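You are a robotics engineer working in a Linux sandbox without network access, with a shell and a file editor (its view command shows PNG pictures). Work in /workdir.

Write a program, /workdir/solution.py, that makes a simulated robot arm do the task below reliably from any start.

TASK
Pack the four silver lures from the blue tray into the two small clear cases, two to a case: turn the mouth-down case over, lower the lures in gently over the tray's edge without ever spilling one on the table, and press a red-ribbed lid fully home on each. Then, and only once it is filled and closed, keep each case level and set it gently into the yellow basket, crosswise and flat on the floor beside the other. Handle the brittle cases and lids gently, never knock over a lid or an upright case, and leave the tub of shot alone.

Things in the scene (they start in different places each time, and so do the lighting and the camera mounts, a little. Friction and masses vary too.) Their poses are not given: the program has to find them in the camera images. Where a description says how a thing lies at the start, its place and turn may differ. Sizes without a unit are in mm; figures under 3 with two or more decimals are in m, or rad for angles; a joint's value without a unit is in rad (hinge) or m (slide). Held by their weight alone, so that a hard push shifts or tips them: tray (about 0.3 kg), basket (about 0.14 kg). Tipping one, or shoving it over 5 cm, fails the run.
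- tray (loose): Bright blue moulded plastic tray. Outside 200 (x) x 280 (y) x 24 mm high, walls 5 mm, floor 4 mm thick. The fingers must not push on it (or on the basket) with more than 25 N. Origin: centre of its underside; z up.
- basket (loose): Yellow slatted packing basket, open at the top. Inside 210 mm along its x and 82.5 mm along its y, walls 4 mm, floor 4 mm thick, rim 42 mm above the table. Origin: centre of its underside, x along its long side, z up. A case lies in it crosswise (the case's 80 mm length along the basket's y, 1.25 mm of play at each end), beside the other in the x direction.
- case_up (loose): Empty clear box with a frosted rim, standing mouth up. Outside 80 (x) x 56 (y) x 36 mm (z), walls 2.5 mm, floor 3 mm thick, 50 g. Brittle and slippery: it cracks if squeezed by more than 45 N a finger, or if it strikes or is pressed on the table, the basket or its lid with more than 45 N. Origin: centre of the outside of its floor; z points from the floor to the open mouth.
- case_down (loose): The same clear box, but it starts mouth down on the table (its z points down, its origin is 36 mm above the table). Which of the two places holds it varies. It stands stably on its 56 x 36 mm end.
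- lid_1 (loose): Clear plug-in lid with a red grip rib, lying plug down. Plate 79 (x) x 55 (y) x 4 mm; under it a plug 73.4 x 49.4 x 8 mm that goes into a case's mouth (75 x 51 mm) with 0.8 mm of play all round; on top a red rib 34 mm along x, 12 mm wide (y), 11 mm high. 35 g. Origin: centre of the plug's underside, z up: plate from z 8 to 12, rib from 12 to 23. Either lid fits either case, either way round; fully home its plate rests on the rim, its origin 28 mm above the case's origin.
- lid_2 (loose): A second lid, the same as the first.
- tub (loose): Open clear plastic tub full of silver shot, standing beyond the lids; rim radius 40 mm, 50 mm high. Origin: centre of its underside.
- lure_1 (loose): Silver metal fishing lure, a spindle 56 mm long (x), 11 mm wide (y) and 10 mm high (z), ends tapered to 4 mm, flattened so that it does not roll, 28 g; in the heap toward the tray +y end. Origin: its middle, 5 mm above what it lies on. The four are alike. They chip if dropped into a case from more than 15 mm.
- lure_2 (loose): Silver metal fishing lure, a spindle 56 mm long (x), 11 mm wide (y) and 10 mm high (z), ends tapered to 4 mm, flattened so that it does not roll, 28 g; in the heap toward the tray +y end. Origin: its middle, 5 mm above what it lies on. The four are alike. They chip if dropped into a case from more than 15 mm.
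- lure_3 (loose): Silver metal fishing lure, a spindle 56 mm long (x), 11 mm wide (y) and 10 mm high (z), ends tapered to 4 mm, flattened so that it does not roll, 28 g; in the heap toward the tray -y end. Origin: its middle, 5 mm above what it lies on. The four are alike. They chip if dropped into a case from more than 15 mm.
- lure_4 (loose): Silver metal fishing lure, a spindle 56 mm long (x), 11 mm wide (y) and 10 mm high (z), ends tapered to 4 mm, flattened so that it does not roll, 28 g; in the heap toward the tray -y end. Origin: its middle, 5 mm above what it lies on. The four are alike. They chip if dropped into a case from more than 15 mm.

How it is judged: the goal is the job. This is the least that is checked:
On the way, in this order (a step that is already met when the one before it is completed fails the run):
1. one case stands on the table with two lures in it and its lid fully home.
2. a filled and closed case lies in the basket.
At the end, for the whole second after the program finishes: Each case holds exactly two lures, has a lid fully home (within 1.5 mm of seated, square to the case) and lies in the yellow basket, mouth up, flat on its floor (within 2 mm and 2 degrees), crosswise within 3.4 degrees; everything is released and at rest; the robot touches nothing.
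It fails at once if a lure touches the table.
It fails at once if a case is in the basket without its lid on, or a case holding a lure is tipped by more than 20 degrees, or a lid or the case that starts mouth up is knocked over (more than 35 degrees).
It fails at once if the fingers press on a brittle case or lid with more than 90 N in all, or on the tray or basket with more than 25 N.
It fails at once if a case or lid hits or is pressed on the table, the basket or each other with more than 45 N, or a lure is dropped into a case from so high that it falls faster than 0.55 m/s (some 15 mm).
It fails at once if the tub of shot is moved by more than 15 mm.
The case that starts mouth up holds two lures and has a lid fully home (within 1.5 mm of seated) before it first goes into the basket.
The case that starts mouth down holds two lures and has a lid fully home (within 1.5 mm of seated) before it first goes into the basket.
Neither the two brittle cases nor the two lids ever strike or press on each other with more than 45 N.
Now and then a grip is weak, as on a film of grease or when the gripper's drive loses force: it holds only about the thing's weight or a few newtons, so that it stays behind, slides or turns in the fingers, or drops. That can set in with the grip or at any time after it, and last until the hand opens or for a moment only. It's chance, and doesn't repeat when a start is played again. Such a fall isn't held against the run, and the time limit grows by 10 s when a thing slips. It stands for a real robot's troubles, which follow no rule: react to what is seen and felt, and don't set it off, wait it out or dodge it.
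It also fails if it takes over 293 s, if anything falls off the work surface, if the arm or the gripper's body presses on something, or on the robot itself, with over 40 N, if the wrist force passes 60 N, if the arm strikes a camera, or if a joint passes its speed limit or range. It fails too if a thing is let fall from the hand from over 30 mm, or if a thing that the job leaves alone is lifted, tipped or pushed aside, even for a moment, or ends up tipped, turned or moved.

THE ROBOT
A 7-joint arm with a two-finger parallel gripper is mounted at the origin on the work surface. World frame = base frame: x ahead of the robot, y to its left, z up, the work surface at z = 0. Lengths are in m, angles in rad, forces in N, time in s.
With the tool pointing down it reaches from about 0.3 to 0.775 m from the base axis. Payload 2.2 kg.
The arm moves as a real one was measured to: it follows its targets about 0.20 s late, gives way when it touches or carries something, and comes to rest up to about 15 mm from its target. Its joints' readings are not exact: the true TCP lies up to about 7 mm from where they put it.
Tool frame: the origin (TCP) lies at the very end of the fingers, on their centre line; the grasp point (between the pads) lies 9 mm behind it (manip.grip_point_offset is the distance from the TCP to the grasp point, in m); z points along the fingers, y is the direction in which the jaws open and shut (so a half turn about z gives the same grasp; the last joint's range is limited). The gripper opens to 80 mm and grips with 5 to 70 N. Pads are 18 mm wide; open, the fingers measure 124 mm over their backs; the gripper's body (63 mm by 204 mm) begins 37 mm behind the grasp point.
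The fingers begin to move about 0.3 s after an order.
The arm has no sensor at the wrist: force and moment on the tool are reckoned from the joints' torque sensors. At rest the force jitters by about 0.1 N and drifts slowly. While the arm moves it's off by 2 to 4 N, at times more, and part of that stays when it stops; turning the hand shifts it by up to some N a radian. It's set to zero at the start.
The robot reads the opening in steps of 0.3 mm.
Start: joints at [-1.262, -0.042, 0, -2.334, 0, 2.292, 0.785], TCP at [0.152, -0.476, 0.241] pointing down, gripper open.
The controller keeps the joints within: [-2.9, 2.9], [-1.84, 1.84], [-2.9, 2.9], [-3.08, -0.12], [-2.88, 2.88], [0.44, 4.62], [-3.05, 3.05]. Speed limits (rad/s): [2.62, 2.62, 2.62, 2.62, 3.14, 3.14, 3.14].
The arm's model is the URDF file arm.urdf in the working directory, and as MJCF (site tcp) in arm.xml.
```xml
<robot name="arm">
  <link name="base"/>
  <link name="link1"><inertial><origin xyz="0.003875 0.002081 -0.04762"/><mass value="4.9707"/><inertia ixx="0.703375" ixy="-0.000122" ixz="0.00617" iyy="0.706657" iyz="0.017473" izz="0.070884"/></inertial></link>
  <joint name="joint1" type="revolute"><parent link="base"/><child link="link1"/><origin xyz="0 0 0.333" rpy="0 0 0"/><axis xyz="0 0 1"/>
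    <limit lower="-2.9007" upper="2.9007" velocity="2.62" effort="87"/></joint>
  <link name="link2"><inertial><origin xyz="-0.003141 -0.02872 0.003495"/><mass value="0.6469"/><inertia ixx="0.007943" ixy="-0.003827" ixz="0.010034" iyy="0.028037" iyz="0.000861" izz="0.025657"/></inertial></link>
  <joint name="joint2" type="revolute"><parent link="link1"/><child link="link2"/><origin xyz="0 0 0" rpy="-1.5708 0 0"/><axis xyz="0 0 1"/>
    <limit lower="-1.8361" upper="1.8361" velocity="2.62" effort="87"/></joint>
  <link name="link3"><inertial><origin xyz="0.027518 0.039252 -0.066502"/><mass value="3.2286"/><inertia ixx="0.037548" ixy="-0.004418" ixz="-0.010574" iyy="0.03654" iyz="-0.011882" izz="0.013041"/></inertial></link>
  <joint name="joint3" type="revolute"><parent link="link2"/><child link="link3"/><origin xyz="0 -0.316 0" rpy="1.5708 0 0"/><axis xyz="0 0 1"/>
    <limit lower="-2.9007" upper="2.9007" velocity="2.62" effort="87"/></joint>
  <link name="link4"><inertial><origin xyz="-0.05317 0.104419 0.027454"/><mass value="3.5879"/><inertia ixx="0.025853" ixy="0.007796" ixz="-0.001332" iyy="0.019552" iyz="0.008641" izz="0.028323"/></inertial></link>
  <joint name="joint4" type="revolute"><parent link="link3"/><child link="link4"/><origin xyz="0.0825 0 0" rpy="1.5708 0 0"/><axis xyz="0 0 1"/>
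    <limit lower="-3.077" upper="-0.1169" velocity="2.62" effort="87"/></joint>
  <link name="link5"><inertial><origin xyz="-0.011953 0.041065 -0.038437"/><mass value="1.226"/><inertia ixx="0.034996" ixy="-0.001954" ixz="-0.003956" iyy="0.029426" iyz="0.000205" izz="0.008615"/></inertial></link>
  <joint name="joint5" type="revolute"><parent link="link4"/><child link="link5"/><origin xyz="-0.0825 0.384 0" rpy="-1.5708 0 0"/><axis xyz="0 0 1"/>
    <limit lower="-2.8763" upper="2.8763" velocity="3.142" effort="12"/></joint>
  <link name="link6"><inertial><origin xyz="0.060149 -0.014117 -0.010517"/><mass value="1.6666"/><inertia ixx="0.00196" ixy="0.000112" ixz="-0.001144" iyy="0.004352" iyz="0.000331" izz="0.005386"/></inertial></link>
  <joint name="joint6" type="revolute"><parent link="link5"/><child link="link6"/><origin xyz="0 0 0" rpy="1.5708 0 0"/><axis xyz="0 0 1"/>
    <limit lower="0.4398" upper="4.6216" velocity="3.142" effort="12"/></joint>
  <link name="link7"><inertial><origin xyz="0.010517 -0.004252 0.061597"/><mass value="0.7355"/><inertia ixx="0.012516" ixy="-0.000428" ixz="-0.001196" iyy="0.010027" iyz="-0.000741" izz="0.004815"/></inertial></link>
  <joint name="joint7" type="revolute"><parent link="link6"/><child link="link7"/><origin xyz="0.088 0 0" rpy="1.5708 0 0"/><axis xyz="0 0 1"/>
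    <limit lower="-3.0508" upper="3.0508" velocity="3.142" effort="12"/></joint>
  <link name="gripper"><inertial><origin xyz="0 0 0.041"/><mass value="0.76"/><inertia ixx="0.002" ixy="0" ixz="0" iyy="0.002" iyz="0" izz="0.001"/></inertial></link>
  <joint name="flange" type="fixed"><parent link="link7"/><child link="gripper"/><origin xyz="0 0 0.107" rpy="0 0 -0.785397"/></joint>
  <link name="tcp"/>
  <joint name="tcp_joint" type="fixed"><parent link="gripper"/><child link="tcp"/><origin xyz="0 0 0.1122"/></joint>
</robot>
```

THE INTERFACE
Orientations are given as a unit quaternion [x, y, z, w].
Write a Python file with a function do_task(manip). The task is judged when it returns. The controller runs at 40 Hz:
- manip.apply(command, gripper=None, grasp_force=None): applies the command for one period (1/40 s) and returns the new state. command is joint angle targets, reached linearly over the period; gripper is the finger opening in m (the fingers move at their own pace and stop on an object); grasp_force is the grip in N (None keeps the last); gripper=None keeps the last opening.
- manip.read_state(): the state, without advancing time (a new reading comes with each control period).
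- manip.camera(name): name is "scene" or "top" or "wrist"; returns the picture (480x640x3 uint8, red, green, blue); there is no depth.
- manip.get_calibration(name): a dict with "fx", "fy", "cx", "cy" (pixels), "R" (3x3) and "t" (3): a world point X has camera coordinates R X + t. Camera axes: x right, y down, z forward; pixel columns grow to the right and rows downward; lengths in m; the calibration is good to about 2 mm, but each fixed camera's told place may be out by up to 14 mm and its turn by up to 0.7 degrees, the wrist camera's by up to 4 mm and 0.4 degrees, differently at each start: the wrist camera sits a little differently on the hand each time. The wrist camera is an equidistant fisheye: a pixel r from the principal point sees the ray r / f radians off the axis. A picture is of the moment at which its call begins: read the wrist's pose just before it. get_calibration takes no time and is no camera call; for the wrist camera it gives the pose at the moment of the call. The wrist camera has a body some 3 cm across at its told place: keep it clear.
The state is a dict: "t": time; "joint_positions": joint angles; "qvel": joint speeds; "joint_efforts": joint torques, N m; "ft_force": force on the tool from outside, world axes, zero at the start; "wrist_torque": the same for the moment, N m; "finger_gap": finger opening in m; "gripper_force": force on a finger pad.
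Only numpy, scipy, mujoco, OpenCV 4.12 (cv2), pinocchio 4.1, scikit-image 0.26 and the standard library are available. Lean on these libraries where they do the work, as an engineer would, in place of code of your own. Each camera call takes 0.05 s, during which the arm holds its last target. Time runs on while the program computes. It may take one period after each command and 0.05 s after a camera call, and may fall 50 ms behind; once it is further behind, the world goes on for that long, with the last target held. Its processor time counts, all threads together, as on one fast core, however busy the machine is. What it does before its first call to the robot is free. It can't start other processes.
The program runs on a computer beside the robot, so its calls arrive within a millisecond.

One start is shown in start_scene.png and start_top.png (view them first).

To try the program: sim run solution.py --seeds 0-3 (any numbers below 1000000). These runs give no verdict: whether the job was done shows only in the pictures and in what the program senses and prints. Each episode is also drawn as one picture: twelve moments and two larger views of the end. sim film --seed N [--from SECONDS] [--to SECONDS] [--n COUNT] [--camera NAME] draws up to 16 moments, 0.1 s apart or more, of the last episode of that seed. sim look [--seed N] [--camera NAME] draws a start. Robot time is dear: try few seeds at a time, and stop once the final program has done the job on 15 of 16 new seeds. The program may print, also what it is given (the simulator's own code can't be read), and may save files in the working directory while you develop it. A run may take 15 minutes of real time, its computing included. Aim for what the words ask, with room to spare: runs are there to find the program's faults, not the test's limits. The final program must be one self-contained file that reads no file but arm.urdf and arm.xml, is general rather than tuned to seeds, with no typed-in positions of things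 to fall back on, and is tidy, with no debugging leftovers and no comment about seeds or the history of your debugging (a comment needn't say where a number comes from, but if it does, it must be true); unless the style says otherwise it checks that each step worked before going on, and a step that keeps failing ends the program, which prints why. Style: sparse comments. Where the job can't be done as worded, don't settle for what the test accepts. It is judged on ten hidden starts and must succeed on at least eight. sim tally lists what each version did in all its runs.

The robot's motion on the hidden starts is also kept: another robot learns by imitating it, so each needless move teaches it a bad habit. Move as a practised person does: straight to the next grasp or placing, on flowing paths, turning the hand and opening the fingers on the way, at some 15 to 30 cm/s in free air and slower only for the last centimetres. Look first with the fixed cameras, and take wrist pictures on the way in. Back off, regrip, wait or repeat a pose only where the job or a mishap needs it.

View /workdir/start_scene.png

View /workdir/start_top.png

```bash
cd /workdir; ls -la; cat arm.xml; sim --help; nproc; python3 -V
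```

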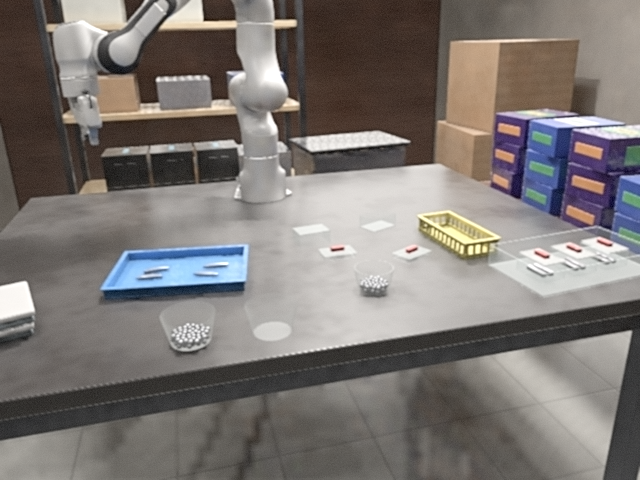

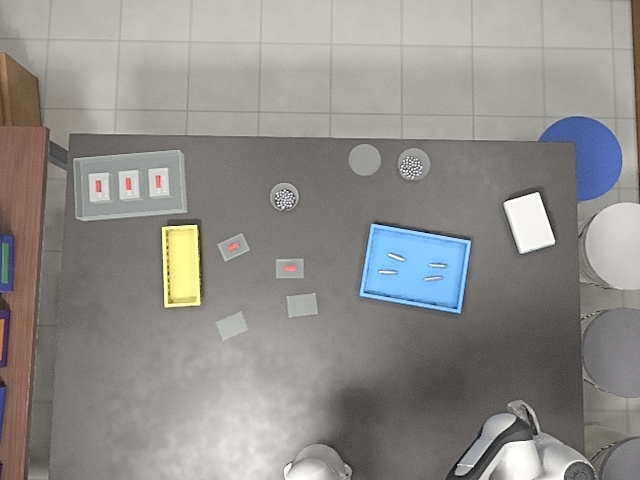

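```text
total 852
drwxr-xr-x  3 agent agent   4096 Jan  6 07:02 .
drwxr-xr-x 23 root  root    4096 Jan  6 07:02 ..
-rw-r--r--  1 agent agent   3568 Jan  1  1970 arm.urdf
-rw-r--r--  1 agent agent   2539 Jan  1  1970 arm.xml
drwxr-xr-x  2 agent agent   4096 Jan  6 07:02 pics
-rw-r--r--  1 agent agent 434039 Jan  1  1970 start_scene.png
-rw-r--r--  1 agent agent 415360 Jan  1  1970 start_top.png
<mujoco model="arm">
  <compiler angle="radian" eulerseq="XYZ"/>
  <worldbody>
    <body name="link1" pos="0 0 0.333" euler="0 0 0">
      <joint name="joint1" axis="0 0 1" range="-2.9007 2.9007" armature="0.186"/>
      <inertial pos="0.003875 0.002081 -0.04762" mass="4.9707" fullinertia="0.703375 0.706657 0.070884 -0.000122 0.00617 0.017473"/>
      <body name="link2" pos="0 0 0" euler="-1.5708 0 0">
        <joint name="joint2" axis="0 0 1" range="-1.8361 1.8361" armature="0.12"/>
        <inertial pos="-0.003141 -0.02872 0.003495" mass="0.6469" fullinertia="0.007943 0.028037 0.025657 -0.003827 0.010034 0.000861"/>
        <body name="link3" pos="0 -0.316 0" euler="1.5708 0 0">
          <joint name="joint3" axis="0 0 1" range="-2.9007 2.9007" armature="0.113"/>
          <inertial pos="0.027518 0.039252 -0.066502" mass="3.2286" fullinertia="0.037548 0.03654 0.013041 -0.004418 -0.010574 -0.011882"/>
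          <body name="link4" pos="0.0825 0 0" euler="1.5708 0 0">
            <joint name="joint4" axis="0 0 1" range="-3.077 -0.1169" armature="0.0824"/>
            <inertial pos="-0.05317 0.104419 0.027454" mass="3.5879" fullinertia="0.025853 0.019552 0.028323 0.007796 -0.001332 0.008641"/>
            <body name="link5" pos="-0.0825 0.384 0" euler="-1.5708 0 0">
              <joint name="joint5" axis="0 0 1" range="-2.8763 2.8763" armature="0.0737"/>
              <inertial pos="-0.011953 0.041065 -0.038437" mass="1.226" fullinertia="0.034996 0.029426 0.008615 -0.001954 -0.003956 0.000205"/>
              <body name="link6" pos="0 0 0" euler="1.5708 0 0">
                <joint name="joint6" axis="0 0 1" range="0.4398 4.6216" armature="0.0347"/>
                <inertial pos="0.060149 -0.014117 -0.010517" mass="1.6666" fullinertia="0.00196 0.004352 0.005386 0.000112 -0.001144 0.000331"/>
                <body name="link7" pos="0.088 0 0" euler="1.5708 0 0">
                  <joint name="joint7" axis="0 0 1" range="-3.0508 3.0508" armature="0.0344"/>
                  <inertial pos="0.010517 -0.004252 0.061597" mass="0.7355" fullinertia="0.012516 0.010027 0.004815 -0.000428 -0.001196 -0.000741"/>
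                  <body name="gripper" pos="0 0 0.107" euler="0 0 -0.785397">
                    <inertial pos="0 0 0.041" mass="0.76" diaginertia="0.002 0.002 0.001"/>
                    <site name="tcp" pos="0 0 0.1122"/>
                  </body>
                </body>
              </body>
            </body>
          </body>
        </body>
      </body>
    </body>
  </worldbody>
</mujoco>usage: sim [-h] {run,look,film,tally} ...

positional arguments:
  {run,look,film,tally}

options:
  -h, --help            show this help message and exit
4
Python 3.13.15
```

```bash
cd /workdir; for c in run look film tally; do sim $c --help; done; sim look --seed 1 --camera wrist; sim look --seed 1; ls pics
```

```text
usage: sim run [-h] [--seeds SEEDS] [--film] program

positional arguments:
  program

options:
  -h, --help     show this help message and exit
  --seeds SEEDS
  --film
usage: sim look [-h] [--seed SEED] [--camera CAMERA]

options:
  -h, --help       show this help message and exit
  --seed SEED
  --camera CAMERA
usage: sim film [-h] [--seed SEED] [--from START] [--to STOP] [--n N]
                [--camera CAMERA]

options:
  -h, --help       show this help message and exit
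  --seed SEED
  --from START
  --to STOP
  --n N
  --camera CAMERA
usage: sim tally [-h] [program]

positional arguments:
  program

options:
  -h, --help  show this help message and exit
picture: /workdir/pics/look_1.png
picture: /workdir/pics/look_2.png
look_1.png
look_2.png
```

View /workdir/pics/look_1.png

View /workdir/pics/look_2.png

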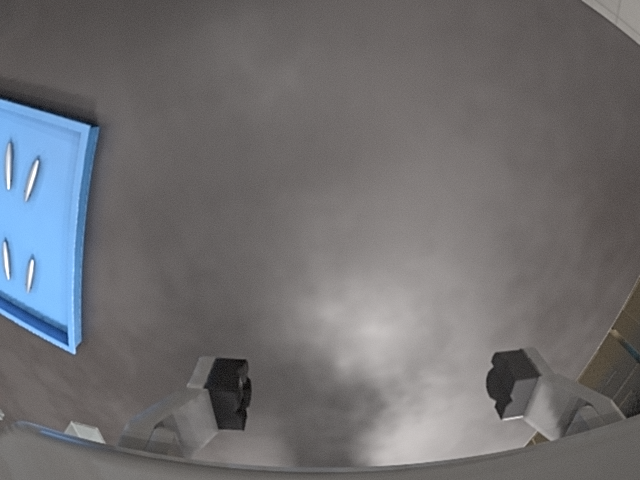

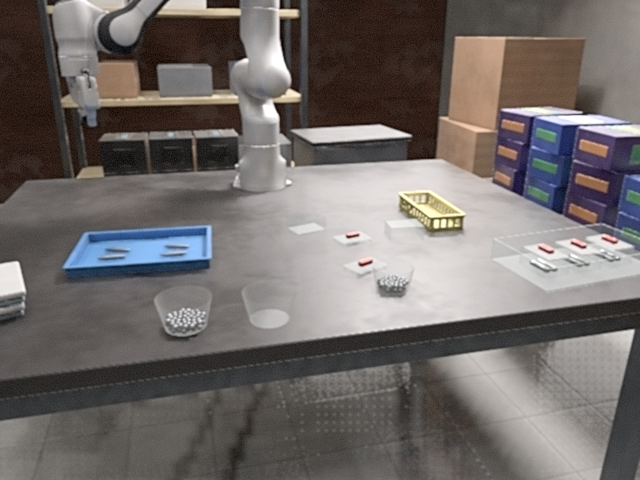

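```bash
cd /workdir; mkdir -p data dev; cat > dev/grab.py <<'E'
import numpy as np, pickle, time, os
def do_task(manip):
    d={'state':manip.read_state()}
    for n in ('top','scene','wrist'):
        d[n+'_cal']=manip.get_calibration(n); d[n]=manip.camera(n)
    d['top2']=manip.camera('top');d['scene2']=manip.camera('scene')
    f='/workdir/data/s_%d.pkl'%time.time_ns()
    pickle.dump(d,open(f,'wb'))
    print(f, os.getcwd(), manip.grip_point_offset, [a for a in dir(manip) if a[0]!='_'])
    print(d['state']); print(d['top_cal'],d['scene_cal'],d['wrist_cal'])
E
time sim run dev/grab.py --seeds 0-11 | cut -c1-1500 | head -90; ls data
```

```text
seed 0: ran (1.55 s)
  peaks (forces smoothed over 0.04 s; joint_speed as a share of its limit): {'wrist_N': 0.05, 'joint_speed': 0.0}
  printed:
    /workdir/data/s_1799219005060631266.pkl /workdir 0.0088 ['IKError', 'apply', 'camera', 'get_calibration', 'grip_point_offset', 'read_state']
    {'t': 0.0, 'joint_positions': array([-1.26211093e+00, -3.99736000e-02,  1.20594942e-04, -2.33401442e+00,
           -1.41391038e-07,  2.29225559e+00,  7.85420353e-01]), 'qvel': array([-0.00138695, -0.00045898, -0.00150839,  0.00018962,  0.0009687 ,
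            0.00147572, -0.00042253]), 'joint_efforts': array([-6.97752535e-02, -2.69514961e+01, -8.00129209e-03,  2.08620285e+01,
            4.59710310e-01,  2.31304530e+00,  1.01703816e-01]), 'ft_force': array([0., 0., 0.]), 'wrist_torque': array([-0.00328486, -0.00212477, -0.00494095]), 'gripper_force': 0.0, 'finger_gap': 0.080649}
    {'fx': 551.7505659644338, 'fy': 551.7505659644338, 'cx': 310.985734731906, 'cy': 239.7810873227404, 'R': array([[-1.30364768e-02, -9.99914930e-01,  4.27110021e-04],
           [-9.95964749e-01,  1.29470426e-02, -8.88064917e-02],
           [ 8.87934072e-02, -1.58311030e-03, -9.96048806e-01]]), 't': array([0.01907315, 0.63477213, 1.54071903])} {'fx': 545.8672873687484, 'fy': 545.8672873687484, 'cx': 320.16680276229636, 'cy': 237.53382202669258, 'R': array([[ 0.22664052,  0.97392951,  0.00976683],
           [ 0.36301221, -0.07516185, -0.92874799],
           [-0.90380098,  0.21403741, -0.37058302]]), 't': array([-0.1654454 , -0.16717091,  1.76117204])} {'fx': 371.64829954431775, 'fy': 371.64829954431775, 'cx': 323.83649132422255, 'cy': 245.5509916900228, 'R': array([[-9.52535356e-01, -3.04427341e-01, -6.24373434e-04],
           [-2.84580384e-01,  8.89703209e-01,  3.56990482e-01],
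           [-1.08122156e-01,  3.40223740e-01, -9.34107813e-01]]), 't': array([0.01844696, 0.41982061, 0.51725122])}
seed 1: ran (1.55 s)
  peaks (forces smoothed over 0.04 s; joint_speed as a share of its limit): {'wrist_N': 0.05, 'joint_speed': 0.0}
  printed:
    /workdir/data/s_1799219002924042520.pkl /workdir 0.0088 ['IKError', 'apply', 'camera', 'get_calibration', 'grip_point_offset', 'read_state']
    {'t': 0.0, 'joint_positions': array([-1.26209796e+00, -3.99617191e-02,  1.02515524e-04, -2.33402733e+00,
            3.52077301e-06,  2.29228988e+00,  7.85394729e-01]), 'qvel': array([-1.18729585e-03,  4.80695543e-05,  1.09648844e-03,  1.37076501e-03,
            1.14008730e-03,  4.39358395e-04, -3.13655042e-05]), 'joint_efforts': array([ -0.05996907, -26.87852884,   0.02707676,  20.94888795,
             0.52470867,   2.34106986,   0.10056134]), 'ft_force': array([0., 0., 0.]), 'wrist_torque': array([ 0.00487578, -0.01115555,  0.00330048]), 'gripper_force': 0.0, 'finger_gap': 0.080649}
    {'fx': 551.7505659644338, 'fy': 551.7505659644338, 'cx': 310.985734731906, 'cy': 239.7810873227404, 'R': array([[-0.0198366 , -0.9997619 , -0.00909116],
           [-0.99514612,  0.02062001, -0.09622374],
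           [ 0.09638829,  0.00713828, -0.99531821]]), 't': array([0.0507645 , 0.61993288, 1.55285892])} {'fx': 545.8672873687484, 'fy': 545.8672873687484, 'cx': 320.16680276229636, 'cy': 237.53382202669258, 'R': array([[ 0.24579537,  0.96923947,  0.01262874],
           [ 0.34268098, -0.07470071, -0.9364772 ],
           [-0.90672729,  0.23450939, -0.35050102]]), 't': array([-0.1827808 , -0.17553044,  1.75478059])} {'fx': 371.64829954431775, 'fy': 371.64829954431775, 'cx': 323.83649132422255, 'cy': 245.5509916900228, 'R': array([[-9.52535356e-01, -3.04427341e-01, -6.24373434e-04],
           [-2.84580384e-01,  8.89703209e-01,  3.56990482e-01],
           [-1.08122156e-01,  3.40223740e-01, -9.34107813e-01]]), 't': array([0.01844384, 0.41982038, 0.5172508 ])}
seed 2: ran (1.55 s)
  peaks (forces smoothed over 0.04 s; joint_speed as a share of its limit): {'wrist_N': 0.05, 'joint_speed': 0.0}
  printed:
    /workdir/data/s_1799219004705719100.pkl /workdir 0.0088 ['IKError', 'apply', 'camera', 'get_calibration', 'grip_point_offset', 'read_state']
    {'t': 0.0, 'joint_positions': array([-1.26208051e+00, -3.99612754e-02,  1.10853429e-04, -2.33401563e+00,
           -1.05837224e-05,  2.29230028e+00,  7.85403368e-01]), 'qvel': array([ 0.00082949,  0.00059282,  0.00044057, -0.00080575,  0.00097154,
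           -0.0002573 , -0.00045341]), 'joint_efforts': array([-7.10916117e-02, -2.69455045e+01, -8.19786629e-02,  2.08612326e+01,
            4.79700483e-01,  2.31799749e+00,  2.27781313e-02]), 'ft_force': array([0., 0., 0.]), 'wrist_torque': array([ 0.00122795,  0.00640628, -0.0034891 ]), 'gripper_force': 0.0, 'finger_gap': 0.080649}
    {'fx': 551.7505659644338, 'fy': 551.7505659644338, 'cx': 310.985734731906, 'cy': 239.7810873227404, 'R': array([[ 0.0132954 , -0.9997569 ,  0.01758924],
           [-0.99515095, -0.01494455, -0.09721749],
           [ 0.09745672, -0.01621141, -0.99510772]]), 't': array([0.00503988, 0.64242137, 1.56524158])} {'fx': 545.8672873687484, 'fy': 545.8672873687484, 'cx': 320.16680276229636, 'cy': 237.53382202669258, 'R': array([[ 0.21476254,  0.97653149, -0.0162265 ],
           [ 0.35662477, -0.09387561, -0.92951931],
           [-0.90922815,  0.19383916, -0.36841628]]), 't': array([-0.14806981, -0.18565466,  1.76926613])} {'fx': 371.64829954431775, 'fy': 371.64829954431775, 'cx': 323.83649132422255, 'cy': 245.5509916900228, 'R': array([[-9.52535356e-01, -3.04427341e-01, -6.24373434e-04],
           [-2.84580384e-01,  8.89703209e-01,  3.56990482e-01],
           [-1.08122156e-01,  3.40223740e-01, -9.34107813e-01]]), 't': array([0.01843689, 0.41982159, 0.51725234])}
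seed 3: ran (1.55 s)
  peaks (forces smoothed over 0.04 s; joint_speed as a share of its limit): {'wrist_N': 0.05, 'joint_speed': 0.0}
  printed:
    /workdir/data/s_1799219004928199904.pkl /workdir 0.0088 ['IKError', 'apply', 'camera', 'get_calibration', 'grip_point_offset', 'read_state']
    {'t': 0.0, 'joint_positions': array([-1.26209309e+00, -3.99636080e-02,  9.79050869e-05, -2.33401710e+00,
            2.09689099e-05,  2.29228305e+00,  7.85407456e-01]), 'qvel': array([ 0.00011681,  0.00086228, -0.00064709, -0.00048786,  0.00031007,
           -0.00142775, -0.00063146]), 'joint_efforts': array([ 2.98922983e-03, -2.69143450e+01, -4.38832331e-02,  2.07945950e+01,
            4.77803466e-01,  2.36034955e+00,  1.15789934e-01]), 'ft_force': array([0., 0., 0.]), 'wrist_torque': array([-0.00324504, -0.00451119, -0.0068984 ]), 'gripper_force': 0.0, 'finger_gap': 0.080649}
    {'fx': 551.7505659644338, 'fy': 551.7505659644338, 'cx': 310.985734731906, 'cy': 239.7810873227404, 'R': array([[ 2.36873649e-02, -9.99719256e-01, -5.64295694e-04],
           [-9.97225717e-01, -2.35884321e-02, -7.06006808e-02],
           [ 7.05675493e-02,  2.23507427e-03, -9.97504499e-01]]), 't': array([0.0128058 , 0.61228502, 1.57988022])} {'fx': 545.8672873687484, 'fy': 545.8672873687484, 'cx': 320.16680276229636, 'cy': 237.53382202669258, 'R': array([[ 0.22060663,  0.97532528, -0.00856204],
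           [ 0.3632241 , -0.09029743, -0.92731582],
           [-0.90520769,  0.20146208, -0.37418185]]), 't': array([-0.14904847, -0.19737163,  1.77189298])} {'fx': 371.64829954431775, 'fy': 371.64829954431775, 'cx': 323.83649132422255, 'cy': 245.5509916900228, 'R': array([[-9.52535356e-01, -3.04427341e-01, -6.24373434e-04],
           [-2.84580384e-01,  8.89703209e-01,  3.56990482e-01],
           [-1.08122156e-01,  3.40223740e-01, -9.34107813e-01]]), 't': array([0.01844386, 0.41982031, 0.51725071])}
seed 4: ran (1.55 s)
  peaks (forces smoothed over 0.04 s; joint_speed as a share of its limit): {'wrist_N': 0.05, 'joint_speed': 0.0}
  printed:
    /workdir/data/s_1799219010351899325.pkl /workdir 0.0088 ['IKError', 'apply', 'camera', 'get_calibration', 'grip_point_offset', 'read_state']
    {'t': 0.0, 'joint_positions': array([-1.26209491e+00, -3.99611733e-02,  1.07192624e-04, -2.33400671e+00,
            6.22505281e-06,  2.29228217e+00,  7.85379324e-01]), 'qvel': array([-0.00041637, -0.00049983, -0.00100446,  0.00051162,  0.00083371,
           -0.0008705 , -0.000635  ]), 'joint_efforts': array([-4.49060246e-02, -2.70045573e+01, -7.05478570e-02,  2.08746140e+01,
            4.44609731e-01,  2.41405747e+00,  5.10180902e-03]), 'ft_force': array([0., 0., 0.]), 'wrist_torque': array([ 0.0128132 , -0.00920298,  0.01375991]), 'gripper_force': 0.0, 'finger_gap': 0.080649}
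    {'fx': 551.7505659644338, 'fy': 551.7505659644338, 'cx': 310.985734731906, 'cy': 239.7810873227404, 'R': array([[ 0.00674431, -0.99990762, -0.0118015 ],
           [-0.99514228, -0.00555209, -0.09829046],
           [ 0.09821586,  0.01240707, -0.99508779]]), 't': array([0.02839128, 0.62654701, 1.55129651])} {'fx': 545.8672873687484, 'fy': 545.8672873687484, 'cx': 320.16680276229636, 'cy': 237.53382202669258, 'R': array([[ 0.22067875,  0.97528463, -0.01099005],
           [ 0.33826545, -0.08709847, -0.93701139],
           [-0.91481002,  0.20306094, -0.34912587]]), 't': array([-0.16932083, -0.14018986,  1.77133168])} {'fx': 371.64829954431775, 'fy': 371.64829954431775, 'cx': 323.83649132422255, 'cy': 245.5509916900228, 'R': array([[-9.52535356e-01, -3.04427341e-01, -6.24373434e-04],
           [-2.84580384e-01,  8.89703209e-01,  3.56990482e-01],
           [-1.08122156e-01,  3.40223740e-01, -9.34107813e-01]]), 't': array([0.01844488, 0.41982019, 0.51725055])}
seed 5: ran (1.55 s)
  peaks (forces smoothed over 0.04 s; joint_speed as a share of its limit): {'wrist_N': 0.05, 'joint_speed': 0.0}
  printed:
    /workdir/data/s_1799219012400743164.pkl /workdir 0.0088 ['IKError', 'apply', 'camera', 'get_calibration', 'grip_point_offset', 'read_state']
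    {'t': 0.0, 'joint_positions': array([-1.26209211e+00, -3.99749196e-02,  1.03821710e-04, -2.33403687e+00,
            8.68776648e-06,  2.29226588e+00,  7.85375397e-01]), 'qvel': array([-6.91294843e-04, -1.10379921e-03,  3.75355735e-05,  1.68334189e-04,
            9.11886314e-04, -2.31900453e-03, -1.42660143e-03]), 'joint_efforts': array([-1.44715413e-02, -2.70222799e+01, -3.67215933e-03,  2.07610086e+01,
            4.31442606e-01,  2.29987618e+00,  1.31480673e-01]), 'ft_force': array([0., 0., 0.]), 'wrist_torque': array([-0.00108286,  0.00289848,  0.0046463 ]), 'gripper_force': 0.0, 'finger_gap': 0.080649}
    {'fx': 551.7505659644338, 'fy': 551.7505659644338, 'cx': 310.985734731906, 'cy': 239.7810873227404, 'R': array([[-0.02156379, -0.99969008,  0.01243941],
           [-0.9959665 ,  0.02039621, -0.08737692],
           [ 0.08709612, -0.01427341, -0.99609765]]), 't': array([0.02665855, 0.6190985 , 1.54789538])} {'fx': 545.8672873687484, 'fy': 545.8672873687484, 'cx': 320.16680276229636, 'cy': 237.53382202669258, 'R': array([[ 0.22042089,  0.97526941,  0.01625455],
           [ 0.35262777, -0.06413805, -0.93356305],
           [-0.90943295,  0.21150861, -0.35804444]]), 't': array([-0.15284847, -0.16503375,  1.7683475 ])} {'fx': 371.64829954431775, 'fy': 371.64829954431775, 'cx': 323.83649132422255, 'cy': 245.5509916900228, 'R': array([[-9.52535356e-01, -3.04427341e-01, -6.24373434e-04],
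           [-2.84580384e-01,  8.89703209e-01,  3.56990482e-01],
           [-1.08122156e-01,  3.40223740e-01, -9.34107813e-01]]), 't': array([0.01843877, 0.41982162, 0.51725246])}
s_1799219002924042520.pkl
s_1799219004705719100.pkl
s_1799219004928199904.pkl
s_1799219005060631266.pkl
s_1799219010351899325.pkl
s_1799219012368216704.pkl
s_1799219012400743164.pkl
s_1799219012898613945.pkl
s_1799219016713631023.pkl
s_1799219018882598534.pkl
s_1799219018906093366.pkl

real	0m24.637s
user	0m0.042s
sys	0m0.004s
```

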